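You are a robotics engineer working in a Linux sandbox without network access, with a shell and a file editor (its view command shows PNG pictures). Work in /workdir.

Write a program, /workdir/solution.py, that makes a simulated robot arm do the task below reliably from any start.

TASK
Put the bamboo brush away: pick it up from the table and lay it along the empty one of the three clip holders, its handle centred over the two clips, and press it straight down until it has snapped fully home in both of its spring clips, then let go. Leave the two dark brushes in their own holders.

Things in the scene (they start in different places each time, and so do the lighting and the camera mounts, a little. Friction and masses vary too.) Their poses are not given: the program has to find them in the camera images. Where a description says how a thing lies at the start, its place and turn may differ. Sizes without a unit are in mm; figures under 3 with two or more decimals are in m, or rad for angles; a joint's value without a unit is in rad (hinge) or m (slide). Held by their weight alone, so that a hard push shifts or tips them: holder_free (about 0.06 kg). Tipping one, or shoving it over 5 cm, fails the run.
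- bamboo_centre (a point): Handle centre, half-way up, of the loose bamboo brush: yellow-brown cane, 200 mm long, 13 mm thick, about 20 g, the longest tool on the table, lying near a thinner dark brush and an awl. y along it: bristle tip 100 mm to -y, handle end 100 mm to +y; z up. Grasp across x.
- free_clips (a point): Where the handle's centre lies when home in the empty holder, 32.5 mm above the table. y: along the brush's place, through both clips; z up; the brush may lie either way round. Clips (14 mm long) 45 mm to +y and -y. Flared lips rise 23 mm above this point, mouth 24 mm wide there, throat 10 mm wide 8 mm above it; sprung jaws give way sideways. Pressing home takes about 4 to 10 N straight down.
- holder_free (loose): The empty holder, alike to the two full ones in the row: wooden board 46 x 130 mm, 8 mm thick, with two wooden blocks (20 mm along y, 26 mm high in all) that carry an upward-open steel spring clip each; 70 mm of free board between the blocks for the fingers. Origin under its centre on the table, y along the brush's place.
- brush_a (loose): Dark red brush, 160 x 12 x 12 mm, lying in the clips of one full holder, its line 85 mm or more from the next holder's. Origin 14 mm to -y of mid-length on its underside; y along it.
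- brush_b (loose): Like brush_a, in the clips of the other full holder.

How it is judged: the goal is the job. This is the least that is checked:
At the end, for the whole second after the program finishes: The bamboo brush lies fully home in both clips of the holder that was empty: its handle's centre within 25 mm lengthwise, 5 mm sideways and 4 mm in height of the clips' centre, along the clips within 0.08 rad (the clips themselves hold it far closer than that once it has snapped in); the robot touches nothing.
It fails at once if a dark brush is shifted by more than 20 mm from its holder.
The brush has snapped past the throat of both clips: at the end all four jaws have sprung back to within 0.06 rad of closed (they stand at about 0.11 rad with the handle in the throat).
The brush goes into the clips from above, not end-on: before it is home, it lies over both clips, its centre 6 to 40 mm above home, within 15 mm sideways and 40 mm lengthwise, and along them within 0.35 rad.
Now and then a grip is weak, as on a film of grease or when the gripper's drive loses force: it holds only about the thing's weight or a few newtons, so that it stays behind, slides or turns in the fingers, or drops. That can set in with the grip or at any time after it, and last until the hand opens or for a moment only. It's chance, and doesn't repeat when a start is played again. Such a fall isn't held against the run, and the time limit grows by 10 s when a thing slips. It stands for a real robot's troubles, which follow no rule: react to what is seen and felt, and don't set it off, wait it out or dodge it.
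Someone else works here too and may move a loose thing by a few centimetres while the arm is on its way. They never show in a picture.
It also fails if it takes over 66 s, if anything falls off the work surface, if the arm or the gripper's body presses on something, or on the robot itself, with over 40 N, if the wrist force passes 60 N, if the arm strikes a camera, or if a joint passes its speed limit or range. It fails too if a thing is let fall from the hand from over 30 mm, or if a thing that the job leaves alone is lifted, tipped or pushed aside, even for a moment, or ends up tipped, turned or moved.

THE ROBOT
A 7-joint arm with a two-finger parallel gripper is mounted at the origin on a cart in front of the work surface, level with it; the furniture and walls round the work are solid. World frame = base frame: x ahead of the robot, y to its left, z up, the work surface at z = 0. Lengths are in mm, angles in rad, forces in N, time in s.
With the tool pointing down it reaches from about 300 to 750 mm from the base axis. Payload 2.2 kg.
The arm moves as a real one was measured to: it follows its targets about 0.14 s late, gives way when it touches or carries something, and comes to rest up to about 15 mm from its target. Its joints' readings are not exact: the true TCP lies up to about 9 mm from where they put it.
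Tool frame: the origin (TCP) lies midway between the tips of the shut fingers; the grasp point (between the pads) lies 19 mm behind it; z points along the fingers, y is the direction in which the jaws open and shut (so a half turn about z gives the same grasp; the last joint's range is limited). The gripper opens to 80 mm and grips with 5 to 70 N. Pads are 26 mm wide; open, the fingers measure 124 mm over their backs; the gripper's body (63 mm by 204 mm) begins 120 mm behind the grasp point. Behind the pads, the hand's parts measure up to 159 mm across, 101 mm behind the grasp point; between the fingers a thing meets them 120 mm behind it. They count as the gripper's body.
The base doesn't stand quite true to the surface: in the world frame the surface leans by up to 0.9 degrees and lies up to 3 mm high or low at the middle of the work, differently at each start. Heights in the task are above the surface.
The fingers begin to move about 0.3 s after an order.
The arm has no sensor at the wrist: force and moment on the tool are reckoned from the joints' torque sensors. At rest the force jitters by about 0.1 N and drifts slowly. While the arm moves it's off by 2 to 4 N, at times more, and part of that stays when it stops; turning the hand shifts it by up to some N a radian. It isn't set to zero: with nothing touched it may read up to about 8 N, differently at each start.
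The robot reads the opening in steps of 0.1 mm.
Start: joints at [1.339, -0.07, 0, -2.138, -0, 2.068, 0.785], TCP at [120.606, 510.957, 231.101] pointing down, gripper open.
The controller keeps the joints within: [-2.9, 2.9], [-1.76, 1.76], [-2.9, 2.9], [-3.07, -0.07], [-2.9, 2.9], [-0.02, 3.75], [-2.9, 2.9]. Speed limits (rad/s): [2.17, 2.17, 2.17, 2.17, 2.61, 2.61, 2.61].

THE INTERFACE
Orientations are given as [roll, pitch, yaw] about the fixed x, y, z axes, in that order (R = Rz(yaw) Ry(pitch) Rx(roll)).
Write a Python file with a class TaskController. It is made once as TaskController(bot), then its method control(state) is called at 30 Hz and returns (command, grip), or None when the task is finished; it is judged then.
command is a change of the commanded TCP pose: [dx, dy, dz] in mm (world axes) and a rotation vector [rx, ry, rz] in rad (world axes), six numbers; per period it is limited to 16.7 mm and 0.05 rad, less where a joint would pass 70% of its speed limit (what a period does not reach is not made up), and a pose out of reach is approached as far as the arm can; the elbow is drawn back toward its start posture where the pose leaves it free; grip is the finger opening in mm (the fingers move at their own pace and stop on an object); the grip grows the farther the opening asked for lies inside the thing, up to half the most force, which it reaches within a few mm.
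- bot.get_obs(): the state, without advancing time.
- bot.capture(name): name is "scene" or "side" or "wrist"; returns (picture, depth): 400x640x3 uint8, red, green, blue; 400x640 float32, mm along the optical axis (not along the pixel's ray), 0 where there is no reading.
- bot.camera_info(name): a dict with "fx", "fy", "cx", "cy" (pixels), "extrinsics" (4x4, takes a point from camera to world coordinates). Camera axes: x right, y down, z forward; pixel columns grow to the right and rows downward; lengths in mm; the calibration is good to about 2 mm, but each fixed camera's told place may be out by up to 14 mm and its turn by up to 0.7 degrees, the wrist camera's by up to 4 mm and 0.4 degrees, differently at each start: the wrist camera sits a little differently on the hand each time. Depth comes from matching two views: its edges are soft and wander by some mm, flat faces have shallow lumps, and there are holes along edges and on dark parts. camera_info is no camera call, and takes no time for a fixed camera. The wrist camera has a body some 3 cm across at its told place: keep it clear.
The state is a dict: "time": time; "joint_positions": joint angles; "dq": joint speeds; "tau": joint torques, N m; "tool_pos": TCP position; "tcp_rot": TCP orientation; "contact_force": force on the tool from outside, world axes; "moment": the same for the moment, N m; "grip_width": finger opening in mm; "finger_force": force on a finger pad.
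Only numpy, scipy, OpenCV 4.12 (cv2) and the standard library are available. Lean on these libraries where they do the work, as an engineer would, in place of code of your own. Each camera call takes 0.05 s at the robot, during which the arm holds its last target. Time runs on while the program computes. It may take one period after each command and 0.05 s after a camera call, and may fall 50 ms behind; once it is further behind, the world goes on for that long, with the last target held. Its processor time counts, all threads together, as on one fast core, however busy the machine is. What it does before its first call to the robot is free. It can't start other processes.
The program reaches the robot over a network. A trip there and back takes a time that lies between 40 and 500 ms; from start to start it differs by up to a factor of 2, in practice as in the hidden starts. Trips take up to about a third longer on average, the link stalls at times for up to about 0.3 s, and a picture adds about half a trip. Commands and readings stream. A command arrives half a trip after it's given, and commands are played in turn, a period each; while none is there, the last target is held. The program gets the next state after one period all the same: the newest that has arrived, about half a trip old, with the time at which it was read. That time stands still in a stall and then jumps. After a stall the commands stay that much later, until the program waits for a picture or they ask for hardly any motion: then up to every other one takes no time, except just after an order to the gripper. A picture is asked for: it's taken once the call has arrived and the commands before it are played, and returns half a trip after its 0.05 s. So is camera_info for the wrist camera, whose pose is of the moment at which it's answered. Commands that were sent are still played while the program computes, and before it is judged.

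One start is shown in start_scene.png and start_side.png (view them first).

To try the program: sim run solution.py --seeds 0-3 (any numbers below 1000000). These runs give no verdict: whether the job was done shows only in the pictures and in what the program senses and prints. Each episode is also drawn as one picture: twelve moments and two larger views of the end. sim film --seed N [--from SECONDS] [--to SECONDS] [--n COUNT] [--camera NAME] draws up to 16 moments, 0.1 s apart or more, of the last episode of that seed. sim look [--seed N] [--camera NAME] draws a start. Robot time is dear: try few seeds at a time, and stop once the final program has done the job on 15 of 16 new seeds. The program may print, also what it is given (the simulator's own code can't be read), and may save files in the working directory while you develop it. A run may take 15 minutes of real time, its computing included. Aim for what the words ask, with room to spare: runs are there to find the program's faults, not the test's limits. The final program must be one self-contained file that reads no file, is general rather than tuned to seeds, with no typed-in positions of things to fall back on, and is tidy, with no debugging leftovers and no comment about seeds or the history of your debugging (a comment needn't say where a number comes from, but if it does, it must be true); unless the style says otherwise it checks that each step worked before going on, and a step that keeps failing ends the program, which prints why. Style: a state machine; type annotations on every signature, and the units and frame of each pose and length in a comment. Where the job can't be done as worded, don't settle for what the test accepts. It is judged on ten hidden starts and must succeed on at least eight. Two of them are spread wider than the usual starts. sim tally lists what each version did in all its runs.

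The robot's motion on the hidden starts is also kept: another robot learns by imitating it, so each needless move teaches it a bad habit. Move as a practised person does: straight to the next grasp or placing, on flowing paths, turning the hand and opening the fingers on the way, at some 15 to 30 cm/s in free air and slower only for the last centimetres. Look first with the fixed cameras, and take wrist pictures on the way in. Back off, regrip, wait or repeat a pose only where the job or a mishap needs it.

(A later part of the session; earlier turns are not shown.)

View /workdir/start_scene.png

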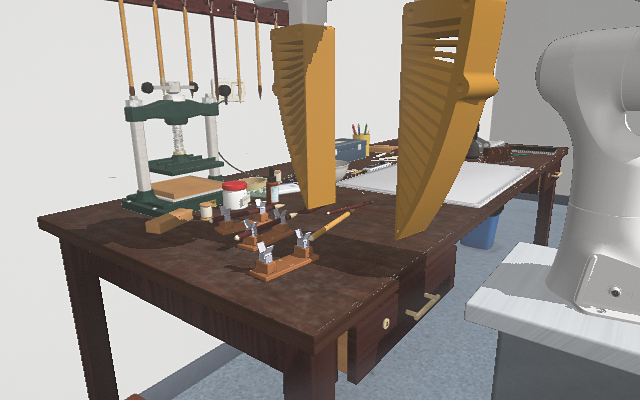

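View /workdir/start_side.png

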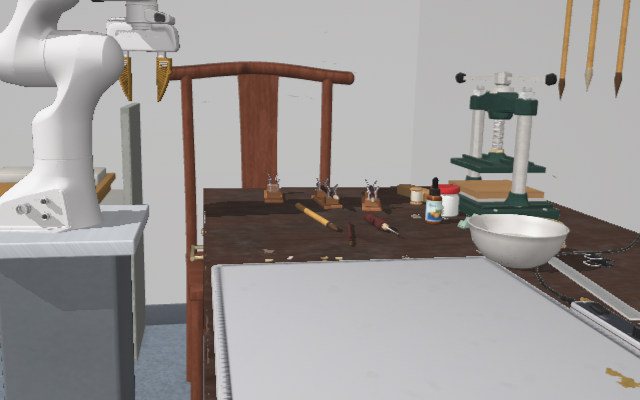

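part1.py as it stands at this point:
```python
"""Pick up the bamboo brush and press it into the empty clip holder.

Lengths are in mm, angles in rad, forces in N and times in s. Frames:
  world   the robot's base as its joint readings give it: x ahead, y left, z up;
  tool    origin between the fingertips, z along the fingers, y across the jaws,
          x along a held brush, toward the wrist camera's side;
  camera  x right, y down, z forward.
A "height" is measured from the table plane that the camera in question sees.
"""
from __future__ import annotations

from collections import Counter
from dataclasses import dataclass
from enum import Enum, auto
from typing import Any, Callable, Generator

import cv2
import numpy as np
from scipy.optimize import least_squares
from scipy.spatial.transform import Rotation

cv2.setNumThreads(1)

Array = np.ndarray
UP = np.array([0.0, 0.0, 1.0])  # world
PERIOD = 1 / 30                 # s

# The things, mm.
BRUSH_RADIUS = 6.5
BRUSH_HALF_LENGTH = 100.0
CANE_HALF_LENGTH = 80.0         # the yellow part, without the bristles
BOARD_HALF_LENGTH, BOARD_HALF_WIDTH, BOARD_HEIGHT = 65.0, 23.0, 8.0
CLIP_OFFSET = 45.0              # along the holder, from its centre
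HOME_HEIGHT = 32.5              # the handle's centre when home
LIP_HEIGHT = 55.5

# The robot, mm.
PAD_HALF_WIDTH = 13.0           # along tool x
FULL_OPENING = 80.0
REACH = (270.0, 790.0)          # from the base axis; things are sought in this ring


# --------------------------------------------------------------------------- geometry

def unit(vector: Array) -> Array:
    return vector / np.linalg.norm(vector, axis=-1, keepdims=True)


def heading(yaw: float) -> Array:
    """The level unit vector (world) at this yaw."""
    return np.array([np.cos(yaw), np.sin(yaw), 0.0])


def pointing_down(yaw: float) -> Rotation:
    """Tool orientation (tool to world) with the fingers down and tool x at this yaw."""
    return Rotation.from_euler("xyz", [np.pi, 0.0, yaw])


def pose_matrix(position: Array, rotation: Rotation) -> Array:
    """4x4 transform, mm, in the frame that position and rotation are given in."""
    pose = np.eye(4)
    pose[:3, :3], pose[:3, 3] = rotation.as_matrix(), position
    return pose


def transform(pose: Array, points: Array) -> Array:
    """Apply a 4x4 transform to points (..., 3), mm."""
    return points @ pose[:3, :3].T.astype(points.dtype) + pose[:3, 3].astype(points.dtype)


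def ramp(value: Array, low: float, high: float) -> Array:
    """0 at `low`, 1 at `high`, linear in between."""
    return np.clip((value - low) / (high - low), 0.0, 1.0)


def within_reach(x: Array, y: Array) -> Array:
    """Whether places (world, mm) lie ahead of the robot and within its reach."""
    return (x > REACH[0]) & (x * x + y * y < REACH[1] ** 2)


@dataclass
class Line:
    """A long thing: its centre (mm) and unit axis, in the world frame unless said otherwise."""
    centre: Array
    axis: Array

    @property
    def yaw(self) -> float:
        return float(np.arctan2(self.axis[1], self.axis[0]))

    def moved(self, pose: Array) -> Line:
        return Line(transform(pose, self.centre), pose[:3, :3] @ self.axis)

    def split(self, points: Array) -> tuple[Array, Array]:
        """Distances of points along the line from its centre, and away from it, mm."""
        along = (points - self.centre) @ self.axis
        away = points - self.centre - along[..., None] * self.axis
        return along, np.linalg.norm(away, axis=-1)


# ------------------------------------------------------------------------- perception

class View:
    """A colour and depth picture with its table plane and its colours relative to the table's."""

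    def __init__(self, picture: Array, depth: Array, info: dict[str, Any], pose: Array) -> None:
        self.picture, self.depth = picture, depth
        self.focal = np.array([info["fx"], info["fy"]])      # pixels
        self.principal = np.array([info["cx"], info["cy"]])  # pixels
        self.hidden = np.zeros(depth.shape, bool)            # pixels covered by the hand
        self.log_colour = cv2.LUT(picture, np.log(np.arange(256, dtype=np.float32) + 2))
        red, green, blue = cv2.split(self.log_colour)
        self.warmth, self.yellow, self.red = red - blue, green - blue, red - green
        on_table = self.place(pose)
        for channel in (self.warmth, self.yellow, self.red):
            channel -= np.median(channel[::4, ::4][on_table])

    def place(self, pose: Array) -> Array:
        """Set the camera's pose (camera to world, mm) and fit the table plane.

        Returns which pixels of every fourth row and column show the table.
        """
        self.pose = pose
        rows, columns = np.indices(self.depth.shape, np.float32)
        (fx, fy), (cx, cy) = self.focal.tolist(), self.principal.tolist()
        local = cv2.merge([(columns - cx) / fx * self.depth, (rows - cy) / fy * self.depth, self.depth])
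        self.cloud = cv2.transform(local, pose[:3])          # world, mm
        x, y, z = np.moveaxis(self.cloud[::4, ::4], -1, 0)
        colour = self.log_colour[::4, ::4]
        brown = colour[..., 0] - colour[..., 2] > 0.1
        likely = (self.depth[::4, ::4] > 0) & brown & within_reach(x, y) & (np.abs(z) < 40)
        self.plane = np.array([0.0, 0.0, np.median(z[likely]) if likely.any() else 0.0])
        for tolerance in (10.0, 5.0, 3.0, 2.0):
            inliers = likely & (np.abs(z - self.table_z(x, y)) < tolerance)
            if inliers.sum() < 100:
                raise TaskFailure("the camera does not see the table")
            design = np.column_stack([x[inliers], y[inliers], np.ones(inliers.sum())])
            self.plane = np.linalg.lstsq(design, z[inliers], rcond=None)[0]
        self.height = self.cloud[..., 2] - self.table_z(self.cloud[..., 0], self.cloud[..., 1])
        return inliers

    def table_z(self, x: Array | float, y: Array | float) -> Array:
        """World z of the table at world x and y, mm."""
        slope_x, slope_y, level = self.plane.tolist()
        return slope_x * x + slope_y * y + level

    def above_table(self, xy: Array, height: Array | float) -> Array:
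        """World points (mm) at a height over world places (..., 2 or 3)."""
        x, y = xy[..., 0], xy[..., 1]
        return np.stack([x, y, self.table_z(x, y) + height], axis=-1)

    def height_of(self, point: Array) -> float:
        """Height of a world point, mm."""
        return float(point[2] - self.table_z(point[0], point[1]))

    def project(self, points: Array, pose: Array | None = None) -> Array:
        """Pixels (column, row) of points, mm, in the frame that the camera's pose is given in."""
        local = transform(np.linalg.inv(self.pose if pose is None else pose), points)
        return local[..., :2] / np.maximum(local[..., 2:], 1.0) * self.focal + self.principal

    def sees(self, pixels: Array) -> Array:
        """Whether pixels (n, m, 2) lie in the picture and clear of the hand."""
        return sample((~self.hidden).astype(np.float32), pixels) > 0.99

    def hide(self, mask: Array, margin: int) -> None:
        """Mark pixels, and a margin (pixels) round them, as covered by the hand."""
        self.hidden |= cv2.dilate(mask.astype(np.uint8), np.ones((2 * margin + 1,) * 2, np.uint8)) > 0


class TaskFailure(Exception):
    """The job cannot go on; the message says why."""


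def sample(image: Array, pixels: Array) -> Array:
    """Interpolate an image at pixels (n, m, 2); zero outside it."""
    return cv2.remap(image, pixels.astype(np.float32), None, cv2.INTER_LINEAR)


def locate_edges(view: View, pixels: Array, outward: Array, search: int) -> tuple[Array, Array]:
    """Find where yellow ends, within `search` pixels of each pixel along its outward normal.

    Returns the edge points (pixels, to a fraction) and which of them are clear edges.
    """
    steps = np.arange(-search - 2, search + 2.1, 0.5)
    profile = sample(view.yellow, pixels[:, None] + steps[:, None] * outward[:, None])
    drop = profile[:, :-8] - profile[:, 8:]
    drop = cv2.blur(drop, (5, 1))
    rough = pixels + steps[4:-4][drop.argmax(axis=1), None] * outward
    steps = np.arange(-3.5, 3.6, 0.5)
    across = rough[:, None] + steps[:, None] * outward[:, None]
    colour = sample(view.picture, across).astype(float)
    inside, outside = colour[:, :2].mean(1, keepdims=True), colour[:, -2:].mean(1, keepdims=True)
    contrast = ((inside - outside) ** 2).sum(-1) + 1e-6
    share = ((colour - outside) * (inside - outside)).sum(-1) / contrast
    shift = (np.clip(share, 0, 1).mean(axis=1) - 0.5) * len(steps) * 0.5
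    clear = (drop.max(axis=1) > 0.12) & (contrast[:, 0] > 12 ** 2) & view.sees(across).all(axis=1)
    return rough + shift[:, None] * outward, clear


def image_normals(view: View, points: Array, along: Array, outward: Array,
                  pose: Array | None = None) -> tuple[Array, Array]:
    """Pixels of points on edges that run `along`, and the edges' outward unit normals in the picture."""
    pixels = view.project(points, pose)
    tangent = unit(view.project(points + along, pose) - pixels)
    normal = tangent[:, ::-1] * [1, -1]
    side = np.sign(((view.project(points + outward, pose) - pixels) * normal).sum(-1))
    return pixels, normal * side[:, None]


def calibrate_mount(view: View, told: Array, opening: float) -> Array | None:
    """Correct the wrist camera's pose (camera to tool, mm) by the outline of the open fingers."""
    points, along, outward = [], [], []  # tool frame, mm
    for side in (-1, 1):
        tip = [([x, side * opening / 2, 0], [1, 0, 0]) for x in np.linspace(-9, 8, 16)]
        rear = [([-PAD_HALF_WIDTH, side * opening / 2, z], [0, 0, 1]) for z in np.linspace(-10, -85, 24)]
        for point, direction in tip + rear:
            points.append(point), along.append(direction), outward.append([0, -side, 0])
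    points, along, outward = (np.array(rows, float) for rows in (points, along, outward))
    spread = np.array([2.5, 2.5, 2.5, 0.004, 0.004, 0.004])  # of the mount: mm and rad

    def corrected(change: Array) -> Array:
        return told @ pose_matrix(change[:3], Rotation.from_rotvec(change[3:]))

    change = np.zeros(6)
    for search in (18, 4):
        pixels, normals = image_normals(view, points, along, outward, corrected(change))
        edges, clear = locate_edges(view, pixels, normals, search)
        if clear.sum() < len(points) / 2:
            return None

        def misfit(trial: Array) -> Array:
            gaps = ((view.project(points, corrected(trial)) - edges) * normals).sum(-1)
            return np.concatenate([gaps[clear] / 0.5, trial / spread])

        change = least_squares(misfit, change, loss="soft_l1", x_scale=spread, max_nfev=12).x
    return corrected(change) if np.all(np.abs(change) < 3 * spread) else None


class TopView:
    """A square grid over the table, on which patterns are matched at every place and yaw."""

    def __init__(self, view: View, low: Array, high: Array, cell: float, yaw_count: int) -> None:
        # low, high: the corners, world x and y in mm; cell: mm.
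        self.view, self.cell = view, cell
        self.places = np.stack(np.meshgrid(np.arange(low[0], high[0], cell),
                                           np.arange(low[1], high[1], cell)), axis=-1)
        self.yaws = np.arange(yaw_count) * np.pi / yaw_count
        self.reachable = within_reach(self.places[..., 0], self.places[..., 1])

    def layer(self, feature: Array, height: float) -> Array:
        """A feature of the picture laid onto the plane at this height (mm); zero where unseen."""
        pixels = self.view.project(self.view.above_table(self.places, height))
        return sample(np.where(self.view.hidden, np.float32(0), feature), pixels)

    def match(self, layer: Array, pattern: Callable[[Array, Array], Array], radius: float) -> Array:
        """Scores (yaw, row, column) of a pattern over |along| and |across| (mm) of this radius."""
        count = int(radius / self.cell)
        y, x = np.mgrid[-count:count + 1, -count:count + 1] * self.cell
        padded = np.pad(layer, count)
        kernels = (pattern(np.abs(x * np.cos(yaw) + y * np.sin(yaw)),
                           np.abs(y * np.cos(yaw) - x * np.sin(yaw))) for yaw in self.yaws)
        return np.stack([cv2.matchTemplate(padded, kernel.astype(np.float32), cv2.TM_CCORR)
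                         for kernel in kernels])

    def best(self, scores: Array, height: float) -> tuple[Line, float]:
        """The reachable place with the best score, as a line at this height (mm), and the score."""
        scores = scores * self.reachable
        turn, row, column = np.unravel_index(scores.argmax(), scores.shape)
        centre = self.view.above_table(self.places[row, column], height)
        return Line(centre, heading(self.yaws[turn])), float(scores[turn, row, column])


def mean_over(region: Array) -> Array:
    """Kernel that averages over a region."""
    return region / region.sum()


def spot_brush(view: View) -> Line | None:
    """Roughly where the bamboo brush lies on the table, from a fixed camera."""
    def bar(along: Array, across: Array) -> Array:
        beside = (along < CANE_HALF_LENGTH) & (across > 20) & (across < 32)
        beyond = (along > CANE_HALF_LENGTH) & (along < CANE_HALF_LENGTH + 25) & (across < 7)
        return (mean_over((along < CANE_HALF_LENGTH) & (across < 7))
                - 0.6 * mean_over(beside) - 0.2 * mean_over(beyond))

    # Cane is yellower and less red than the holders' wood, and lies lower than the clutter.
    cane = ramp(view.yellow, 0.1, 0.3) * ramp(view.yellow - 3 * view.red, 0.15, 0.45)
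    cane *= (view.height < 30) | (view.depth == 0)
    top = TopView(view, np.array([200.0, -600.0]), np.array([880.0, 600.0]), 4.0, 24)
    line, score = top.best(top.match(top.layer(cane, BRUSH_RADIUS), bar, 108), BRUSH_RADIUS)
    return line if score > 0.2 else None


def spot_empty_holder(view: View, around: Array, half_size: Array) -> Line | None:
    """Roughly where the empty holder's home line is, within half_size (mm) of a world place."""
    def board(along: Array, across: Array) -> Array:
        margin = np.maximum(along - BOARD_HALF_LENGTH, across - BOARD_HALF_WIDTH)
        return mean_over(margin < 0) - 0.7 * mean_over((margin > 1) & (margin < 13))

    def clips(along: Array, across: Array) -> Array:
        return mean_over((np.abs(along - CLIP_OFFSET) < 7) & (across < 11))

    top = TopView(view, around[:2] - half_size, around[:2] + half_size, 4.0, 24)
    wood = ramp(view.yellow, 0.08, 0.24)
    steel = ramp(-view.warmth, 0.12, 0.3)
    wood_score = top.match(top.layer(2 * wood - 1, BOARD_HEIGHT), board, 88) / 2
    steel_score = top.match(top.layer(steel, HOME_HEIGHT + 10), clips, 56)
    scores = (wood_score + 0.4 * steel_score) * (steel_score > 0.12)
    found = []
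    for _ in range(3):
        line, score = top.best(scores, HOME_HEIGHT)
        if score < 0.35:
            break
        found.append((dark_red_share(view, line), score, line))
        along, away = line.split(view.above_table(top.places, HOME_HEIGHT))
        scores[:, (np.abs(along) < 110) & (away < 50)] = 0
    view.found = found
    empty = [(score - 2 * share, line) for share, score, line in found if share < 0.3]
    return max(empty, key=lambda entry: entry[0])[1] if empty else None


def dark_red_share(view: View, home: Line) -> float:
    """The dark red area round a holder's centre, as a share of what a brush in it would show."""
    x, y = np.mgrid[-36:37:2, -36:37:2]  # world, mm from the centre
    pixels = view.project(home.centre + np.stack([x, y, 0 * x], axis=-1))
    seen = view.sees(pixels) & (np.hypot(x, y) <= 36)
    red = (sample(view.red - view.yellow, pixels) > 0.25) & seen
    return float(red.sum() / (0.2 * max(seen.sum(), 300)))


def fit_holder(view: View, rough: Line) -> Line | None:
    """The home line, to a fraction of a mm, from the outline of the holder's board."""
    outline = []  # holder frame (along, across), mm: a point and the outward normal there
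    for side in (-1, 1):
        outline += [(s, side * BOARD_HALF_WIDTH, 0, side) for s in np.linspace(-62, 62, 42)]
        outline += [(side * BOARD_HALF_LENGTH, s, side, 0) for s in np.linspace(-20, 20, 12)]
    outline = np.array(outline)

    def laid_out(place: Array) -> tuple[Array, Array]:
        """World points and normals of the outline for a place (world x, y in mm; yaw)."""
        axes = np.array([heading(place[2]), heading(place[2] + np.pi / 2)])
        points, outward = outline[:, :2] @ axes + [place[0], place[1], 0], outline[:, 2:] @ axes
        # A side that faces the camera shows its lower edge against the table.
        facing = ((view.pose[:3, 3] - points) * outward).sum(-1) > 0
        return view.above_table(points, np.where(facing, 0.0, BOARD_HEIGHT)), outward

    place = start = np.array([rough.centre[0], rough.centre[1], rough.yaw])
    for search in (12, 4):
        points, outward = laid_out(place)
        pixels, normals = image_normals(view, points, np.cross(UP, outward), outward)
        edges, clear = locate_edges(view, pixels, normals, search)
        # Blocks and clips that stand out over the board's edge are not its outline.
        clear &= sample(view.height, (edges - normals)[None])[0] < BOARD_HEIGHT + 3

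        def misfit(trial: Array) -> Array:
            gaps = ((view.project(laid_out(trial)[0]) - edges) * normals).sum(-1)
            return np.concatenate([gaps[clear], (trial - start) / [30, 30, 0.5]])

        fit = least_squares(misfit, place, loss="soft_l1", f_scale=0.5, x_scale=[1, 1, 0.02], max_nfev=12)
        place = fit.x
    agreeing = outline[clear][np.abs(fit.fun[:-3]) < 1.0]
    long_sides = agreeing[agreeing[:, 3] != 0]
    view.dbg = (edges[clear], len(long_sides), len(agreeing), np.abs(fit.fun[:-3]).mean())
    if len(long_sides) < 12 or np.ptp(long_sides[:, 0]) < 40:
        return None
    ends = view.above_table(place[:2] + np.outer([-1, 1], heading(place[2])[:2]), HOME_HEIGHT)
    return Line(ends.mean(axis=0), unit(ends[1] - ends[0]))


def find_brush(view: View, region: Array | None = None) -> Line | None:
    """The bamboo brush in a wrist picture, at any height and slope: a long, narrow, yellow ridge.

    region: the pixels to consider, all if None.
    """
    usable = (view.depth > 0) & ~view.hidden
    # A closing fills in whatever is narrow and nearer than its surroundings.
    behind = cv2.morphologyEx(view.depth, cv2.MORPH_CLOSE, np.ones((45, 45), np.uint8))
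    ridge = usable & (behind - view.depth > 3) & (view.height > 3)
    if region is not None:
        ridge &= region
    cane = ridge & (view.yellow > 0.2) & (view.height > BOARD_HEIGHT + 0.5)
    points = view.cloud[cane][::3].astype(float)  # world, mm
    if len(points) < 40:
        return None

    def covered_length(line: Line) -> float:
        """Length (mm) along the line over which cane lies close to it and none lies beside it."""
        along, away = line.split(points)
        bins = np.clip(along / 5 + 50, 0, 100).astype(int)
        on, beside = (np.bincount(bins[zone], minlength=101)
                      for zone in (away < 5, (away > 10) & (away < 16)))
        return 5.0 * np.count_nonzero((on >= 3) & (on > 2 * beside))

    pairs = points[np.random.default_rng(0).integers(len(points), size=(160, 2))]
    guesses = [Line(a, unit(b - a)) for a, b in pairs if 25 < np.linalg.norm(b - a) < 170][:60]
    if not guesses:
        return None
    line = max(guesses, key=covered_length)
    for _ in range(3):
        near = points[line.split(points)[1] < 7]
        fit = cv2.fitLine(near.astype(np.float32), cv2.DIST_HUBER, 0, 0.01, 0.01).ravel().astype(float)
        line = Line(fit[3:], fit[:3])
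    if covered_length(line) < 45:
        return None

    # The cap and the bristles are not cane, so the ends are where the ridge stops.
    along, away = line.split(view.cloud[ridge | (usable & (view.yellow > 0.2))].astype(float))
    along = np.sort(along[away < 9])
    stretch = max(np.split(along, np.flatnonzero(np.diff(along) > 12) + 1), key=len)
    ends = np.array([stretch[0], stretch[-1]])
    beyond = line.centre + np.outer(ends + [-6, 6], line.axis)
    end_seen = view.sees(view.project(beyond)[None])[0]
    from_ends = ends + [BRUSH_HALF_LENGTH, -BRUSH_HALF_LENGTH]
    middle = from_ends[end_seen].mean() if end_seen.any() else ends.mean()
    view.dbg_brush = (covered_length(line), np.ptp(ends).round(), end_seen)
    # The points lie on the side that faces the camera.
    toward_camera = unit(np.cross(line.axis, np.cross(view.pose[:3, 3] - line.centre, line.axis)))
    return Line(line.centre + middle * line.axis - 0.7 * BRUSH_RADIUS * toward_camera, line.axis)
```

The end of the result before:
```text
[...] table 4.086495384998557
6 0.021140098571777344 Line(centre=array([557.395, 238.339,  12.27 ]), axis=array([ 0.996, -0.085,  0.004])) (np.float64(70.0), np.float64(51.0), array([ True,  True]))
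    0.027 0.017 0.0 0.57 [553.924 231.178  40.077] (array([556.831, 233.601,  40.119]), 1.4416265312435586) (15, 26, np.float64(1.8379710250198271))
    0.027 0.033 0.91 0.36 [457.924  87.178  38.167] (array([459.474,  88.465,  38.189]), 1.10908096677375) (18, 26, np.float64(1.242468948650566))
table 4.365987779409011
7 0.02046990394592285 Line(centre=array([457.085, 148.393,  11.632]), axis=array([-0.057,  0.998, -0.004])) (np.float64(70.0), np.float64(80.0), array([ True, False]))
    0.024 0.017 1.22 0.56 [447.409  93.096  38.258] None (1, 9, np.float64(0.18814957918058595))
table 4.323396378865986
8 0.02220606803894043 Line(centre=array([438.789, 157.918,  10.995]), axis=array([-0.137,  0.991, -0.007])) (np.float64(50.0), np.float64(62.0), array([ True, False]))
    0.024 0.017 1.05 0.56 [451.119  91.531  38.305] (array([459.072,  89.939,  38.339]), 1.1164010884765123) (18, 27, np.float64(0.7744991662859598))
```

```bash
cd /workdir; python3 - <<'E'
s=open('part1.py').read()
a=s.index("    cane = ridge & (view.yellow");b=s.index("    pairs = points[")
s=s[:a]+'''    wooden = usable & (view.yellow > 0.2) & (view.height > 5)
    cane = ridge & wooden & (view.height > BOARD_HEIGHT + 1)
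    points = view.cloud[cane][::3].astype(float)             # world, mm
    others = view.cloud[wooden][::3].astype(float)           # world, mm
    others = others[::1 + len(others) // 4000]
    if len(points) < 40:
        return None

    def covered_length(line: Line) -> float:
        """Length (mm) along the line over which cane lies close to it and no wood lies beside it."""
        def counts(cloud: Array, nearest: float, farthest: float) -> Array:
            along, away = line.split(cloud)
            bins = np.clip(along / 5 + 50, 0, 100).astype(int)
            return np.bincount(bins[(away >= nearest) & (away < farthest)], minlength=101)

        on, beside = counts(points, 0, 5), counts(others, 10, 18)
        return 5.0 * np.count_nonzero((on >= 3) & (on > 4 * beside))

'''+s[b:]
s=s.replace('''class TaskFailure(Exception):
    """The job cannot go on; the message says why."""


''','').replace('''# --------------------------------------------------------------------------- geometry
''','''class TaskFailure(Exception):
    """The job cannot go on; the message says why."""


# --------------------------------------------------------------------------- geometry
''').replace("from collections import Counter\n","from collections import Counter, deque\n")
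s+='''

def plan_grasp(view: View, brush: Line) -> tuple[float, float]:
    """Where along the brush to grasp (mm from its centre), and how wide (mm) to open, to miss its neighbours."""
    points = view.cloud[(view.depth > 0) & ~view.hidden & (view.height > 4)].astype(float) - brush.centre
    sideways = unit(np.cross(UP, brush.axis))
    along, across = points @ brush.axis, np.abs(points @ sideways)
    over_tips = points @ np.cross(brush.axis, sideways) + GRASP_DEPTH
    # The widest half opening at which a wedge-shaped finger still passes each point.
    room = across - np.interp(over_tips, [0, 30, 60], [2, 18, 30])
    in_the_way = (over_tips > 0) & (across > BRUSH_RADIUS + 4)

    def room_at(shift: float) -> float:
        beside = np.sort(room[in_the_way & (np.abs(along - shift) < PAD_HALF_WIDTH + 4)])
        return float(beside[8]) if len(beside) > 8 else np.inf

    shift = min((0.0, -9.0, 9.0, -18.0, 18.0, -35.0, 35.0, -55.0, 55.0),
                key=lambda s: abs(s) + 10 * max(0.0, 16 - room_at(s)))
    view.dbg_room = room_at(shift)
    return shift, float(np.clip(room_at(shift) + BRUSH_RADIUS, 20.0, GRASP_OPENING))
'''
s=s.replace("REACH = (","""GRASP_OPENING = 34.0
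GRASP_DEPTH = 5.5               # of the brush's centre behind the fingertips
REACH = (""")
open('part1.py','w').write(s)
E
cat > part2.py <<'E'


# ----------------------------------------------------------------------------- motion

Motion = Generator[None, None, Any]  # yields once for each control period


class Arm:
    """Steers the tool to a goal pose (world, mm), learning how far the arm sags and sticks short of it."""

    LAG = 0.14  # s, of the arm behind its targets

    def __init__(self, state: dict[str, Any]) -> None:
        self.trip = 0.25                  # s, network round trip
        self.clock = self.time = state["time"]
        self.read(state)
        self.goal, self.goal_rotation = self.position, self.rotation
        self.sent, self.sent_rotation = self.position, self.rotation
        self.grip = FULL_OPENING          # mm, opening asked for
        self.offset = np.zeros(6)         # reached minus commanded pose: world, mm and rad
        self.learning = np.ones(6)        # which parts of the offset are being learnt
        self.history: deque[Array] = deque(maxlen=90)  # time, then the commanded position and quaternion

    @property
    def delay(self) -> float:
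        """Time (s) from a command to the reading that shows its effect."""
        return self.trip + self.LAG

    @property
    def pose(self) -> Array:
        """Tool to world, mm."""
        return pose_matrix(self.position, self.rotation)

    @property
    def yaw(self) -> float:
        """Of the goal's tool x, taken round the middle of the last joint's range."""
        x = self.goal_rotation.apply([1.0, 0.0, 0.0])
        return float(np.arctan2(-x[0], x[1]) + np.pi / 2)

    def read(self, state: dict[str, Any]) -> None:
        self.time = state["time"]
        self.position = np.array(state["tool_pos"], float)            # world, mm
        self.rotation = Rotation.from_euler("xyz", state["tcp_rot"])  # tool to world
        self.lift_force = float(state["contact_force"][2])            # N, world z, not zeroed
        self.opening = float(state["grip_width"])                     # mm
        self.pad_force = float(state["finger_force"])                 # N

    def update(self, state: dict[str, Any]) -> None:
        """Take in a state, and compare it with the command that it answers."""
        fresh = state["time"] > self.time
        self.read(state)
        self.clock = max(self.clock + PERIOD, self.time) if not fresh else max(self.clock, self.time)
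        if not fresh or len(self.history) < 2:
            return
        history = np.array(self.history)
        before, then, after = (np.array([np.interp(self.time - self.delay + shift, history[:, 0], column)
                                         for column in history[:, 1:].T]) for shift in (-0.2, 0.0, 0.1))
        turn = (self.rotation * Rotation.from_quat(then[3:]).inv()).as_rotvec()
        surprise = np.concatenate([self.position - then[:3], turn]) - self.offset
        # While the arm moves, an error in the delay looks like an offset, mostly along the way.
        velocity = (after[:3] - before[:3]) / 0.3
        spin = 2 * np.linalg.norm(after[3:] - before[3:]) / 0.3
        surprise[:3] -= velocity * (surprise[:3] @ velocity) / (velocity @ velocity + 25.0 ** 2)
        surprise[3:] /= 1 + (spin / 0.1) ** 2
        self.offset += 0.13 * self.learning * surprise / (1 + (velocity @ velocity / 110.0 ** 2) ** 2)
        self.offset = np.clip(self.offset, -np.repeat([16.0, 0.05], 3), np.repeat([16.0, 0.05], 3))

    def command(self) -> tuple[Array, float]:
        """The next change of the commanded pose (world, mm and rad), and the opening (mm)."""
        step = self.goal - self.offset[:3] - self.sent
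        aim = Rotation.from_rotvec(-self.offset[3:]) * self.goal_rotation
        turn = (aim * self.sent_rotation.inv()).as_rotvec()
        step *= min(1.0, 12.0 / max(np.linalg.norm(step), 1e-9))
        turn *= min(1.0, 0.04 / max(np.linalg.norm(turn), 1e-9))
        if self.history and self.clock - self.history[-1][0] > 2 * PERIOD:
            self.history.append(np.concatenate([[self.clock - PERIOD], self.history[-1][1:]]))
        self.sent, self.sent_rotation = self.sent + step, Rotation.from_rotvec(turn) * self.sent_rotation
        self.history.append(np.concatenate([[self.clock], self.sent, self.sent_rotation.as_quat()]))
        return np.concatenate([step, turn]), self.grip

    def glide(self, corners: list[Array], rotation: Rotation | None = None, speed: float = 270.0,
              last_speed: float = 30.0, turn_from: float = 0.0, turn_until: float = 0.0,
              stop: Callable[[], bool] | None = None) -> Motion:
        """Flow through corners (world, mm), rounding them and easing from speed to last_speed (mm/s).

        The hand turns on the way, except in the first turn_from and the last turn_until mm.
        Returns False if `stop` ended the move early.
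        """
        path = rounded_path([self.goal, *corners])
        travel = np.concatenate([[0.0], np.cumsum(np.linalg.norm(np.diff(path, axis=0), axis=1))])
        first_rotation = self.goal_rotation
        turn = np.zeros(3) if rotation is None else (rotation * first_rotation.inv()).as_rotvec()
        length = max(travel[-1], 1e-3)
        begin = min(turn_from, 0.5 * length)
        end = max(length - turn_until, begin + 0.3 * length)
        speed = min(speed, 0.7 * (end - begin) / max(np.linalg.norm(turn), 1e-6))  # at most about 1 rad/s
        done = pace = 0.0
        while done < length:
            if stop is not None and stop():
                return False
            left = length - done
            pace = min(pace + 600.0 * PERIOD, speed, last_speed + 3.0 * left)
            done = min(done + pace * PERIOD, length)
            self.goal = np.array([np.interp(done, travel, column) for column in path.T])
            share = float(ramp(np.array(done), begin, end))
            self.goal_rotation = Rotation.from_rotvec(turn * share * share * (3 - 2 * share)) * first_rotation
            yield
        return True

    def hold(self, limit: float, until: Callable[[], bool] | None = None) -> Motion:
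        """Keep the goal for at most `limit` s. Returns whether `until` came true."""
        for _ in range(round(limit / PERIOD)):
            if until is not None and until():
                return True
            yield
        return until is not None and until()


def rounded_path(corners: list[Array], radius: float = 45.0) -> Array:
    """Points (mm) along a polyline whose corners are cut by parabolas up to `radius` mm from them."""
    t = np.linspace(0, 1, 12)[:, None]
    path = [corners[0][None]]
    for before, corner, after in zip(corners, corners[1:], corners[2:]):
        entry, leave = (corner + (other - corner) * min(0.5, radius / max(np.linalg.norm(other - corner), 1e-6))
                        for other in (before, after))
        path.append((1 - t) ** 2 * entry + 2 * t * (1 - t) * corner + t ** 2 * leave)
    return np.vstack([*path, corners[-1][None]])


def facing(line: Line, yaw: float) -> Line:
    """The line, pointed whichever way round is nearer this yaw and easy on the last joint."""
    near = yaw + (line.yaw - yaw + np.pi / 2) % np.pi - np.pi / 2
    near += np.pi * (int(near < -0.5) - int(near > 3.1))
    return Line(line.centre, line.axis * np.sign(line.axis @ heading(near)))


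def pitched_along(axis: Array) -> Rotation:
    """Tool orientation (tool to world) with tool x along this axis (world) and the jaws level."""
    return Rotation.from_euler("xyz", [np.pi, -np.arcsin(axis[2]), np.arctan2(axis[1], axis[0])])


# ---------------------------------------------------------------------- state machine

class Phase(Enum):
    SURVEY = auto()    # find the brush with a fixed camera
    APPROACH = auto()  # go over it and measure it with the wrist camera
    GRASP = auto()
    CARRY = auto()     # lift it and bring it near the empty holder
    ALIGN = auto()     # line it up just over the clips
    PRESS = auto()
    RELEASE = auto()   # let go, rise, and see whether it is home
    SEARCH = auto()    # after a mishap: find the brush again
    SET_DOWN = auto()  # after a mishap: lay a badly held brush back on the table
    DONE = auto()


Step = Generator[None, None, Phase]  # runs one phase and returns the next

LOOK_HEIGHT = 85.0              # mm, of the fingertips for a wrist picture of the brush
CARRY_HEIGHT = 95.0             # mm, of the fingertips; the brush clears the clips
HOVER_HEIGHT = LIP_HEIGHT + 15  # mm, of the brush's centre before it enters the clips
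TOUCH_HEIGHT = HOME_HEIGHT + 17  # mm, of the brush's centre just before it meets the lips
SEATED_FORCE = 14.0             # N, more than the snap takes
JAMMED_FORCE = 26.0             # N
MAX_VISITS = 6                  # to any one phase


class TaskController:
    """The state machine: each phase is a generator that moves the arm and names the next phase."""

    def __init__(self, bot: Any) -> None:
        self.bot = bot
        self.arm = Arm(bot.get_obs())
        self.phases: dict[Phase, Callable[[], Step]] = {
            Phase.SURVEY: self.survey, Phase.APPROACH: self.approach, Phase.GRASP: self.grasp,
            Phase.CARRY: self.carry, Phase.ALIGN: self.align, Phase.PRESS: self.press,
            Phase.RELEASE: self.release, Phase.SEARCH: self.search, Phase.SET_DOWN: self.set_down}
        self.trouble = "none"               # what last went wrong
        self.wrist_info: dict[str, Any] = {}
        self.mount = np.eye(4)              # wrist camera to tool, mm
        self.mount_calibrated = False
        self.view: View | None = None       # the latest wrist picture
        self.brush: Line | None = None      # world, mm: where the brush was last known to be
        self.pickup: Line | None = None     # world, mm: where it first lay
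        self.held: Line | None = None       # tool frame, mm: the brush in the fingers
        self.home: Line | None = None       # world, mm: its place in the empty holder
        self.home_measured = False          # by the wrist camera
        self.machine = self.run()

    def control(self, state: dict[str, Any]) -> tuple[Array, float] | None:
        self.arm.update(state)
        try:
            next(self.machine)
        except StopIteration:
            return None
        except TaskFailure as failure:
            print(f"Giving up: {failure}.")
            return None
        return self.arm.command()

    def run(self) -> Motion:
        phase, visits = Phase.SURVEY, Counter()
        while phase is not Phase.DONE:
            visits[phase] += 1
            if visits[phase] > MAX_VISITS:
                raise TaskFailure(f"{phase.name} keeps failing; last trouble: {self.trouble}")
            self.phase = phase
            phase = yield from self.phases[phase]()
        print(f"The brush is home in both clips ({self.arm.time:.1f} s).")

    def setback(self, trouble: str, remedy: Phase) -> Phase:
        self.trouble = trouble
        print(f"{self.arm.time:.1f} s: {trouble}; going to {remedy.name}.")
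        return remedy

    # Looking.

    def fixed_view(self, name: str) -> View:
        info = self.bot.camera_info(name)
        return View(*self.bot.capture(name), info, info["extrinsics"])

    def wrist_view(self) -> Generator[None, None, View]:
        """Take a wrist picture as the arm comes to rest, with the fingers marked as hidden."""
        arm = self.arm
        learning, arm.learning = arm.learning, np.zeros(6)
        yield from arm.hold(arm.LAG + 0.1)
        picture, depth = self.bot.capture("wrist")
        arm.learning = learning
        arm.read(self.bot.get_obs())
        view = View(picture, depth, self.wrist_info, arm.pose @ self.mount)
        if not self.mount_calibrated and arm.opening > FULL_OPENING - 2:
            mount = calibrate_mount(view, self.mount, arm.opening)
            if mount is not None:
                self.mount, self.mount_calibrated = mount, True
                view.place(arm.pose @ mount)
        x, y, z = cv2.split(cv2.transform(view.cloud, np.linalg.inv(arm.pose)[:3]))  # tool frame, mm
        finger = (np.abs(x) < PAD_HALF_WIDTH + 6) & (z < 2) & (np.abs(y) > arm.opening / 2 - 4)
        view.hide(finger & (depth > 0), 5)
        self.view = view
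        return view

    def lying_brush(self, view: View) -> Line | None:
        """The brush (world, mm) lying on the table or on other things."""
        reachable = within_reach(view.cloud[..., 0], view.cloud[..., 1])
        brush = find_brush(view, reachable & (view.height < 90))
        if brush is None or abs(brush.axis[2]) > 0.6:
            return None
        if view.height_of(brush.centre) < BRUSH_RADIUS + 2.5:
            ends = view.above_table(brush.centre + np.outer([-1, 1], brush.axis), BRUSH_RADIUS)
            brush = Line(ends.mean(axis=0), unit(ends[1] - ends[0]))
        return facing(brush, self.arm.yaw)

    def spot_holder(self) -> Line | None:
        """The home line (world, mm), roughly, from the scene camera."""
        return spot_empty_holder(self.fixed_view("scene"), np.array([540.0, 0.0]), np.array([340.0, 640.0]))

    def inspect(self) -> Generator[None, None, Phase | None]:
        """Measure the held brush and the holder in one wrist picture. Returns a remedy if one is needed."""
        view = yield from self.wrist_view()
        in_hand = (view.depth > 0) & (view.height > LIP_HEIGHT + 6)
        brush = find_brush(view, in_hand)
        if self.grip_lost():
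            return self.lose_brush()
        if brush is None:
            return self.setback("the brush cannot be seen in the fingers", Phase.SET_DOWN)
        seen = brush.moved(np.linalg.inv(self.arm.pose))
        # Flat pads keep it in their middle plane.
        self.held = Line(seen.centre * [1, 0, 1], unit(seen.axis * [1, 0, 1]) * np.sign(seen.axis[0]))
        self.dbg_seen = seen
        if abs(self.held.centre[0]) > 27 or abs(self.held.axis[2]) > 0.3 or self.held.centre[2] < -18:
            return self.setback("the brush has slid or turned in the fingers", Phase.SET_DOWN)
        view.hide(in_hand, 5)
        rough = spot_empty_holder(view, self.home.centre, np.array([200.0, 180.0]))
        home = None if rough is None else fit_holder(view, rough)
        self.home_measured = home is not None
        if home is None:
            rough = rough or self.spot_holder()
            if rough is None:
                raise TaskFailure("no empty holder is in sight")
            self.home = facing(rough, self.arm.yaw)
            return self.setback("the empty holder is not in clear view", Phase.CARRY)
        self.home = facing(home, self.arm.yaw)
        return None

    # Helpers.

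    def grip_lost(self) -> bool:
        return self.arm.opening < 2 * BRUSH_RADIUS - 4

    def lose_brush(self) -> Phase:
        """Note the place over which the brush left the fingers."""
        self.brush = Line(self.view.above_table(self.arm.position, BRUSH_RADIUS), heading(self.arm.yaw))
        return self.setback("the brush slipped out of the fingers", Phase.SEARCH)

    def raised(self, height: float) -> list[Array]:
        """The corner (world, mm) straight above the tool at this height, unless it is about as high already."""
        corner = self.view.above_table(self.arm.goal, height)
        return [corner] if corner[2] > self.arm.goal[2] + 15 else []

    def placing_pose(self, line: Line, rise: float) -> tuple[Array, Rotation]:
        """Tool position (world, mm) and orientation that hold the brush `rise` mm over a line."""
        pitch = float(np.arcsin(self.held.axis[2]))
        rotation = pitched_along(line.axis) * Rotation.from_euler("y", pitch)
        # The fingers must stay between the blocks, even if that leaves the brush a little off centre.
        excess = self.held.centre[0] - np.clip(self.held.centre[0], -14.0, 14.0)
        return line.centre + excess * line.axis + rise * UP - rotation.apply(self.held.centre), rotation

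    def lies_in_clips(self, brush: Line) -> bool:
        """Whether the brush lies along the holder in the mouths of both clips, or deeper."""
        if not self.home_measured:
            return False
        along, across, rise = self.clip_errors(brush)
        return bool(abs(along) < 22 and np.abs(across).max() < 6 and rise.max() < 22)

    def clip_errors(self, brush: Line) -> tuple[float, Array, Array]:
        """The brush against its home, mm: lengthwise, and sideways and upward at each clip."""
        clips = self.home.centre + np.outer([-CLIP_OFFSET, CLIP_OFFSET], self.home.axis)
        gaps = brush.centre + np.outer(brush.split(clips)[0], brush.axis) - clips
        along = float(self.home.split(brush.centre)[0])
        if abs(brush.axis @ self.home.axis) < 0.9:
            along = np.inf
        return along, gaps @ np.cross(UP, self.home.axis), gaps[:, 2]

    # Phases.

    def survey(self) -> Step:
        arm = self.arm
        asked = self.bot.get_obs()["time"]
        self.wrist_info = self.bot.camera_info("wrist")
        arm.read(self.bot.get_obs())
        answered = arm.time
        self.mount = np.linalg.inv(arm.pose) @ self.wrist_info["extrinsics"]
        view = self.fixed_view("side")
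        self.dbg_trip = (asked, answered, self.bot.get_obs()["time"])
        arm.trip = float(np.clip((self.bot.get_obs()["time"] - answered - 0.05) / 1.5, 0.04, 0.6))
        brush = spot_brush(view) or spot_brush(self.fixed_view("scene"))
        if brush is None:
            return self.setback("the fixed cameras do not show the bamboo brush", Phase.SURVEY)
        # A fixed camera's heights are less true than the table is level.
        self.brush = Line(np.array([*brush.centre[:2], BRUSH_RADIUS]), brush.axis)
        yield
        return Phase.APPROACH

    def approach(self) -> Step:
        arm = self.arm
        expected = facing(self.brush, arm.yaw)
        arm.grip = FULL_OPENING
        spot = expected.centre + (LOOK_HEIGHT - BRUSH_RADIUS) * UP
        yield from arm.glide([spot], pointing_down(expected.yaw), turn_until=30.0)
        brush = self.lying_brush((yield from self.wrist_view()))
        if brush is None:
            return self.setback("the brush is not under the hand", Phase.SEARCH)
        self.brush = brush
        return Phase.GRASP

    def search(self) -> Step:
        arm = self.arm
        for height in (LOOK_HEIGHT + 35, LOOK_HEIGHT + 150):
            arm.grip = FULL_OPENING if self.view.height_of(arm.position) > LIP_HEIGHT else arm.grip
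            spot = self.view.above_table(self.brush.centre, height)
            yield from arm.glide([*self.raised(CARRY_HEIGHT), spot], pointing_down(arm.yaw))
            arm.grip = FULL_OPENING
            yield from arm.hold(1.5, lambda: arm.opening > FULL_OPENING - 20)
            brush = self.lying_brush((yield from self.wrist_view()))
            if brush is not None:
                self.brush = brush
                near = np.linalg.norm((brush.centre - arm.position)[:2]) < 60 and height < 150
                return Phase.GRASP if near else Phase.APPROACH
        brush = spot_brush(self.fixed_view("side")) or spot_brush(self.fixed_view("scene"))
        if brush is None:
            return self.setback("no camera shows the brush", Phase.SEARCH)
        self.brush = Line(self.view.above_table(brush.centre, BRUSH_RADIUS), brush.axis)
        return Phase.APPROACH

    def grasp(self) -> Step:
        arm, brush = self.arm, self.brush
        in_clips = self.lies_in_clips(brush)
        shift, arm.grip = plan_grasp(self.view, brush)
        if in_clips:
            shift = float(brush.split(self.home.centre)[0])
        rotation = pitched_along(brush.axis)
        down = rotation.apply([0.0, 0.0, 1.0])
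        tips = brush.centre + shift * brush.axis + GRASP_DEPTH * down

        def touching() -> bool:
            return arm.pad_force > 1.0

        def arrived() -> bool:
            return touching() or (tips - arm.position) @ down < 2.0

        clear = min(50.0, 0.7 * (tips - arm.goal) @ down)
        yield from arm.glide([tips - clear * down, tips], rotation, speed=90.0, last_speed=15.0,
                             turn_until=0.6 * clear, stop=touching)
        yield from arm.hold(2.5, arrived)
        if (tips - arm.position) @ down > 4.5:
            arm.goal = arm.position
            return self.setback("the fingers stopped short of the brush", Phase.SEARCH)
        arm.learning = np.zeros(6)
        arm.grip = 0.0
        yield
        if self.home is None:
            self.home = self.spot_holder()
        closed = yield from arm.hold(2.0, lambda: arm.pad_force > 15.0 or self.grip_lost())
        arm.learning = np.ones(6)
        if self.grip_lost() or arm.opening > 2 * BRUSH_RADIUS + 4:
            arm.grip = GRASP_OPENING
            yield from arm.hold(1.5, lambda: arm.opening > GRASP_OPENING - 5)
            return self.setback("the fingers did not close on the brush", Phase.SEARCH)
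        self.held = Line(np.array([-shift, 0.0, (brush.centre - arm.position) @ down]), np.array([1.0, 0.0, 0.0]))
        self.pickup = self.pickup or brush
        return Phase.PRESS if in_clips else Phase.CARRY

    def carry(self) -> Step:
        arm = self.arm
        if self.home is None:
            yield from arm.glide(self.raised(CARRY_HEIGHT) or [arm.goal], stop=self.grip_lost)
            self.home = self.spot_holder()
            if self.home is None:
                return self.setback("the scene camera shows no empty holder", Phase.CARRY)
        home = self.home = facing(self.home, arm.yaw)
        # Short of the holder and to one side, the camera sees it past the fingers and the brush.
        rotation = pointing_down(home.yaw)
        spot = self.view.above_table(home.centre + rotation.apply([-50.0, 14.0, 0.0]), CARRY_HEIGHT)
        height = max(CARRY_HEIGHT, self.view.height_of(arm.goal))
        if not (yield from arm.glide([*self.raised(height), spot], rotation, speed=240.0,
                                     turn_from=65.0, stop=self.grip_lost)):
            return self.lose_brush()
        return (yield from self.inspect()) or Phase.ALIGN

    def align(self) -> Step:
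        arm = self.arm
        position, rotation = self.placing_pose(self.home, HOVER_HEIGHT - HOME_HEIGHT)
        corner = np.array([*position[:2], max(position[2], arm.goal[2] - 5)])
        if not (yield from arm.glide([corner, position], rotation, speed=150.0, last_speed=20.0,
                                     turn_until=10.0, stop=self.grip_lost)):
            return self.lose_brush()
        remedy = yield from self.inspect()
        if remedy is not None:
            return remedy
        position, _ = self.placing_pose(self.home, HOVER_HEIGHT - HOME_HEIGHT)
        if np.linalg.norm((position - arm.position)[:2]) > 12.0:
            return self.setback("the holder is not under the brush", Phase.ALIGN)
        return Phase.PRESS

    def press(self) -> Step:
        arm = self.arm
        seat, rotation = self.placing_pose(self.home, 0.0)  # the tool's pose with the brush home
        sideways = np.cross(UP, self.home.axis)
        touch = seat + (TOUCH_HEIGHT - HOME_HEIGHT) * UP
        if arm.goal[2] > touch[2] + 5:
            corner = np.array([*touch[:2], 0.7 * arm.goal[2] + 0.3 * touch[2]])
            yield from arm.glide([corner, touch], rotation, speed=30.0, last_speed=15.0, stop=self.grip_lost)
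            yield from arm.hold(2.0, lambda: abs((arm.position - seat) @ sideways) < 1.2 or self.grip_lost())
        else:
            arm.goal_rotation = rotation
        if self.grip_lost():
            return self.lose_brush()
        free_force = arm.lift_force
        arm.learning = np.zeros(6)

        def force() -> float:
            return arm.lift_force - free_force

        def rise() -> float:
            """Of the brush over its home (mm), if it has not moved in the fingers."""
            return arm.position[2] - seat[2]

        def ended() -> bool:
            seated = force() > SEATED_FORCE and rise() < 3.0
            return seated or force() > JAMMED_FORCE or rise() < -7.0 or self.grip_lost()

        # The arm is a spring of about 1 N/mm that yields outward as well as up: aim below and inside.
        push = -UP - 0.2 * unit(seat * [1, 1, 0])
        yield from arm.glide([seat + 12.0 * push], speed=35.0, last_speed=25.0, stop=ended)
        yield from arm.hold(arm.trip, ended)
        yield from arm.glide([seat + 32.0 * push], speed=10.0, last_speed=10.0, stop=ended)
        self.dbg_press = (force(), rise())
        return Phase.RELEASE

    def release(self) -> Step:
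        arm = self.arm
        arm.learning = np.zeros(6)
        arm.grip = GRASP_OPENING
        # The fingers are slow to start, which leaves time to take the load off.
        unloaded = np.array([*arm.position[:2], max(arm.position[2] - 2.0, arm.goal[2])])
        yield from arm.glide([unloaded], speed=90.0, last_speed=60.0)
        if not (yield from arm.hold(2.0, lambda: arm.opening > 2 * BRUSH_RADIUS + 3)):
            return self.setback("the fingers do not open", Phase.RELEASE)
        yield from arm.glide([self.view.above_table(arm.goal, LOOK_HEIGHT)], speed=180.0, last_speed=40.0)
        arm.learning = np.ones(6)
        view = yield from self.wrist_view()
        self.home = facing(fit_holder(view, self.home) or self.home, arm.yaw)
        brush = self.lying_brush(view)
        if brush is None:
            self.brush = self.home
            return self.setback("the brush is not in sight after letting go", Phase.SEARCH)
        self.brush = brush
        along, across, rise = self.clip_errors(brush)
        self.dbg_final = (along, across, rise)
        if abs(along) < 22 and np.abs(across).max() < 4 and np.abs(rise).max() < 4:
            return Phase.DONE
        return self.setback("the brush is not home in both clips", Phase.GRASP)

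    def set_down(self) -> Step:
        arm, place = self.arm, facing(self.pickup, self.arm.yaw)
        yield from arm.glide([self.view.above_table(place.centre, CARRY_HEIGHT)], pointing_down(place.yaw))
        return Phase.SEARCH
E
cat > dev.py <<'E'


import pickle as _pk, time as _t
_Base = TaskController
class _Bot:
    def __init__(s, bot, rec): s.b = bot; s.rec = rec; s.owner = None
    def get_obs(s): return s.b.get_obs()
    def camera_info(s, n): return s.b.camera_info(n)
    def capture(s, n):
        r = s.b.capture(n); s.rec.append((n, r, s.b.get_obs(), s.b.camera_info(n) if n != 'wrist' else None, s.owner.phase.name)); return r
class TaskController(_Base):
    def __init__(s, bot):
        s.pics = []; s.log = []; s.seen = {}; b = _Bot(bot, s.pics); b.owner = s; s.phase = None; s.last = None; s.lastview = None
        np.set_printoptions(precision=2, suppress=True, linewidth=200)
        super().__init__(b)
    def control(s, st):
        hook = globals().get('HOOK')
        try: r = super().control(st)
        except Exception:
            import traceback; print(traceback.format_exc()); r = None
        if hook and r is not None: r = hook(s, st, r)
        a = s.arm
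        s.log.append((st, a.goal.copy(), a.goal_rotation.as_quat(), a.offset.copy(), a.grip, s.phase.name))
        if s.phase is not s.last or r is None:
            s.last = s.phase; o = '%.1f %s w%.1f f%.0f' % (st['time'], s.phase.name, a.opening, a.pad_force)
            for k in ('brush', 'home', 'held', 'dbg_seen', 'dbg_trip', 'dbg_press', 'dbg_final'):
                v = getattr(s, k, None)
                if v is not None and s.seen.get(k) is not v:
                    s.seen[k] = v
                    o += ' | %s %s' % (k.replace('dbg_', ''), '%s %.3f %.3f' % (v.centre.round(1), v.yaw, v.axis[2]) if isinstance(v, Line) else ' '.join(str(np.round(x, 2)) for x in v))
            if s.view is not None and s.view is not s.lastview:
                s.lastview = v = s.view
                o += ' | b%s room %s fit %s found %s' % (' '.join(str(x) for x in getattr(v, 'dbg_brush', ())), np.round(getattr(v, 'dbg_room', -1), 1), np.round(getattr(v, 'dbg', (0,))[1:], 2), [(round(x, 2), round(y, 2)) for x, y, _ in getattr(v, 'found', [])])
            print(o)
        if r is None:
            n = '/workdir/d/r_%d.pk' % (int(_t.time() * 1000) % 100000000); print(n, 'mount', s.mount_calibrated, s.mount[:3, 3] - [73.5, -24.39, -185.1])
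            _pk.dump(dict(log=s.log, pics=s.pics, mount=s.mount, info=s.wrist_info), open(n, 'wb'))
        return r
E
cat part1.py part2.py dev.py > try.py; sim run try.py --seeds 0-1
```

```text
seed 0: ran (66.84 s, 0.51 s of it while the program computed)
  peaks (forces smoothed over 0.04 s; joint_speed as a share of its limit): {'wrist_N': 1.95, 'joint_speed': 0.36}
  printed:
    0.0 SURVEY w80.5 f0 | brush [ 460.  -128.     6.5] 1.571 0.000 | trip 0.0 0.12 0.57
    0.7 APPROACH w80.5 f0
    4.3 GRASP w80.0 f0 | brush [ 460.9 -162.4    9.6] 1.496 0.006 | b220.0 246.0 [ True  True] room 174.4 fit [] found []
    7.3 CARRY w10.9 f18 | home [540.  232.   35.9] 1.440 0.000 | held [-0.  0. -6.] 0.000 0.000
    10.3 s: the brush has slid or turned in the fingers; going to SET_DOWN.
    9.9 SET_DOWN w10.7 f35 | held [72.9 -0.  -7.5] -0.000 -0.001 | seen [72.9 -0.2 -7.5] -0.000 -0.001 | b100.0 101.0 [False False] room -1 fit [] found []
    12.2 SEARCH w10.7 f35
    13.5 GRASP w80.0 f0 | brush [ 433.2 -160.    10. ] 1.347 0.006 | b215.0 249.0 [ True  True] room 92.2 fit [] found []
    17.4 CARRY w10.9 f16 | home [540.  232.   35.9] 1.440 0.000 | held [-0.   0.  -5.4] 0.000 0.000
    20.4 s: the brush has slid or turned in the fingers; going to SET_DOWN.
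    20.0 SET_DOWN w10.6 f35 | held [72.8 -0.  -6.4] 0.000 -0.002 | seen [72.8 -0.4 -6.4] 0.000 -0.002 | b100.0 101.0 [False False] room -1 fit [] found []
    22.4 SEARCH w10.6 f35
    23.7 GRASP w80.0 f0 | brush [ 411.  -159.1    9.9] 1.353 0.006 | b220.0 250.0 [ True  True] room 114.7 fit [] found []
    27.5 CARRY w10.9 f16 | home [540.  232.   35.9] 1.440 0.000 | held [-0.   0.  -5.4] 0.000 0.000
    30.8 s: the brush has slid or turned in the fingers; going to SET_DOWN.
    30.1 SET_DOWN w10.6 f35 | held [73.2  0.  -6.4] 0.000 -0.003 | seen [73.2  0.  -6.4] 0.008 -0.003 | b100.0 102.0 [False False] room -1 fit [] found []
    32.7 SEARCH w10.6 f35
    34.0 GRASP w80.0 f0 | brush [ 430.6 -164.6   10. ] 1.442 0.005 | b225.0 249.0 [ True  True] room 94.2 fit [] found []
    38.0 CARRY w10.9 f16 | home [540.  232.   35.9] 1.440 0.000 | held [-0.   0.  -5.3] 0.000 0.000
    41.0 s: the brush has slid or turned in the fingers; going to SET_DOWN.
    40.6 SET_DOWN w10.6 f35 | held [73.4 -0.  -6.3] 0.000 -0.001 | seen [73.4 -0.3 -6.3] 0.004 -0.001 | b100.0 102.0 [False False] room -1 fit [] found []
    42.9 SEARCH w10.6 f35
    44.3 GRASP w80.0 f0 | brush [ 405.9 -164.6    9.9] 1.299 0.006 | b220.0 252.0 [ True  True] room 119.2 fit [] found []
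    48.2 CARRY w10.6 f35 | home [540.  232.   35.9] 1.440 0.000 | held [-0.   0.  -5.5] 0.000 0.000
    51.4 s: the brush has slid or turned in the fingers; going to SET_DOWN.
    50.9 SET_DOWN w10.6 f35 | held [73.7 -0.  -6.4] -0.000 0.003 | seen [73.7 -0.1 -6.4] -0.003 0.003 | b100.0 103.0 [False False] room -1 fit [] found []
    53.3 SEARCH w10.6 f35
    54.6 GRASP w80.0 f0 | brush [ 426.3 -164.9   10. ] 1.433 0.005 | b225.0 248.0 [ True  True] room 98.3 fit [] found []
    58.6 CARRY w10.9 f16 | home [540.  232.   35.9] 1.440 0.000 | held [-0.   0.  -5.3] 0.000 0.000
    61.6 s: the brush has slid or turned in the fingers; going to SET_DOWN.
    61.2 SET_DOWN w10.6 f35 | held [73.2 -0.  -6.4] 0.000 -0.002 | seen [73.2 -0.5 -6.4] 0.006 -0.002 | b95.0 101.0 [False False] room -1 fit [] found []
    63.6 SEARCH w10.6 f35
    Giving up: GRASP keeps failing; last trouble: the brush has slid or turned in the fingers.
    64.9 SEARCH w80.0 f0 | brush [ 401.  -162.5    9.9] 1.329 0.006 | b215.0 250.0 [ True  True] room -1 fit [] found []
    /workdir/d/r_18088458.pk mount True [ 3.09 -1.74 -0.04]
seed 1: ran (63.88 s, 0.76 s of it while the program computed)
  peaks (forces smoothed over 0.04 s; joint_speed as a share of its limit): {'wrist_N': 2.07, 'joint_speed': 0.39}
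  printed:
    0.0 SURVEY w80.5 f0 | brush [532.  -92.    6.5] 1.833 0.000 | trip 0.0 0.12 0.61
    0.7 APPROACH w80.5 f0
    4.3 GRASP w80.0 f0 | brush [ 529.5 -112.1    8.9] 1.735 -0.003 | b225.0 246.0 [ True  True] room 35.0 fit [] found []
    7.3 CARRY w10.9 f16 | home [628.  140.   23.2] 1.702 0.000 | held [-0.   0.  -5.2] 0.000 0.000
    9.4 ALIGN w10.6 f35 | home [640.  121.   34.3] 1.703 -0.008 | held [20.2 -0.  -6. ] -0.000 0.013 | seen [20.2 -0.3 -6. ] -0.006 0.013 | b95.0 98.0 [False  True] room -1 fit [38.   43.    0.16] found [(1.07, 0.87), (0.88, 0.69), (0.0, 0.47)]
    11.1 s: the brush has slid or turned in the fingers; going to SET_DOWN.
    10.7 SET_DOWN w10.6 f35 | held [71.5 -0.  -5.4] 0.000 0.011 | seen [71.5 -0.5 -5.4] 0.003 0.011 | b95.0 98.0 [False False] room -1 fit [] found []
    12.7 SEARCH w10.6 f35
    14.0 GRASP w80.0 f0 | brush [ 561.6 -105.7    9.4] 1.728 -0.008 | b225.0 246.0 [ True  True] room inf fit [] found []
    18.2 CARRY w10.4 f35 | home [640.  121.   34.3] 1.703 -0.008 | held [-55.    0.   -4.8] 0.000 0.000
    20.4 s: the brush cannot be seen in the fingers; going to SET_DOWN.
    20.0 SET_DOWN w10.4 f35 | b room -1 fit [] found []
    21.9 SEARCH w10.4 f35
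    23.2 GRASP w80.0 f0 | brush [ 567.5 -158.5   10. ] 1.831 -0.008 | b220.0 247.0 [ True  True] room 18.3 fit [] found []
    27.4 CARRY w10.3 f35 | home [640.  121.   34.3] 1.703 -0.008 | held [35.   0.  -5.1] 0.000 0.000
    30.1 s: the brush has slid or turned in the fingers; going to SET_DOWN.
    29.7 SET_DOWN w10.3 f35 | held [74.8 -0.  -4.7] -0.000 0.005 | seen [74.8 -0.4 -4.7] -0.006 0.005 | b110.0 105.0 [False False] room -1 fit [] found []
    31.6 SEARCH w10.3 f35
    32.9 GRASP w80.0 f0 | brush [ 546.1 -121.     8.7] 1.752 -0.009 | b210.0 222.0 [ True False] room 23.2 fit [] found []
    36.8 CARRY w10.4 f35 | home [640.  121.   34.3] 1.703 -0.008 | held [-0.   0.  -5.2] 0.000 0.000
    39.3 s: the brush has slid or turned in the fingers; going to SET_DOWN.
    38.9 SET_DOWN w10.4 f35 | held [74.3 -0.  -6.5] -0.000 -0.000 | seen [74.3 -0.3 -6.5] -0.000 -0.000 | b110.0 105.0 [False False] room -1 fit [] found []
    40.8 SEARCH w10.4 f35
    42.1 GRASP w80.0 f0 | brush [536.1 -95.7   9.5] 1.753 -0.008 | b225.0 247.0 [ True  True] room 28.1 fit [] found []
    46.1 CARRY w10.4 f35 | home [640.  121.   34.3] 1.703 -0.008 | held [-0.   0.  -5.1] 0.000 0.000
    48.5 s: the brush has slid or turned in the fingers; going to SET_DOWN.
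    48.1 SET_DOWN w10.4 f35 | held [71.8 -0.  -5.6] -0.000 0.004 | seen [71.8 -0.4 -5.6] -0.001 0.004 | b95.0 99.0 [False False] room -1 fit [] found []
    50.0 SEARCH w10.4 f35
    51.3 GRASP w80.0 f0 | brush [568.5 -97.2   9.4] 1.702 -0.008 | b225.0 248.0 [ True  True] room 234.9 fit [] found []
    55.5 CARRY w10.9 f15 | home [640.  121.   34.3] 1.703 -0.008 | held [-55.    0.   -4.9] 0.000 0.000
    57.6 s: the brush has slid or turned in the fingers; going to SET_DOWN.
    57.2 SET_DOWN w10.6 f35 | held [-32.8   0.   -5.6] -0.000 -0.007 | seen [-32.8   0.   -5.6] -0.004 -0.007 | b45.0 46.0 [False  True] room -1 fit [] found []
    59.1 SEARCH w10.6 f35
    60.4 APPROACH w80.0 f0 | brush [ 560.8 -159.3    9.4] 1.724 -0.008 | b220.0 247.0 [ True  True] room -1 fit [] found []
    Giving up: GRASP keeps failing; last trouble: the brush has slid or turned in the fingers.
    61.8 APPROACH w80.0 f0 | brush [ 560.  -157.     9.8] 1.728 -0.009 | b225.0 247.0 [ True  True] room -1 fit [] found []
    /workdir/d/r_18086150.pk mount True [3.03 2.52 0.59]
seed 0 drawn, picture: /workdir/pics/film_9_0.png
seed 1 drawn, picture: /workdir/pics/film_9_1.png
2 run
```

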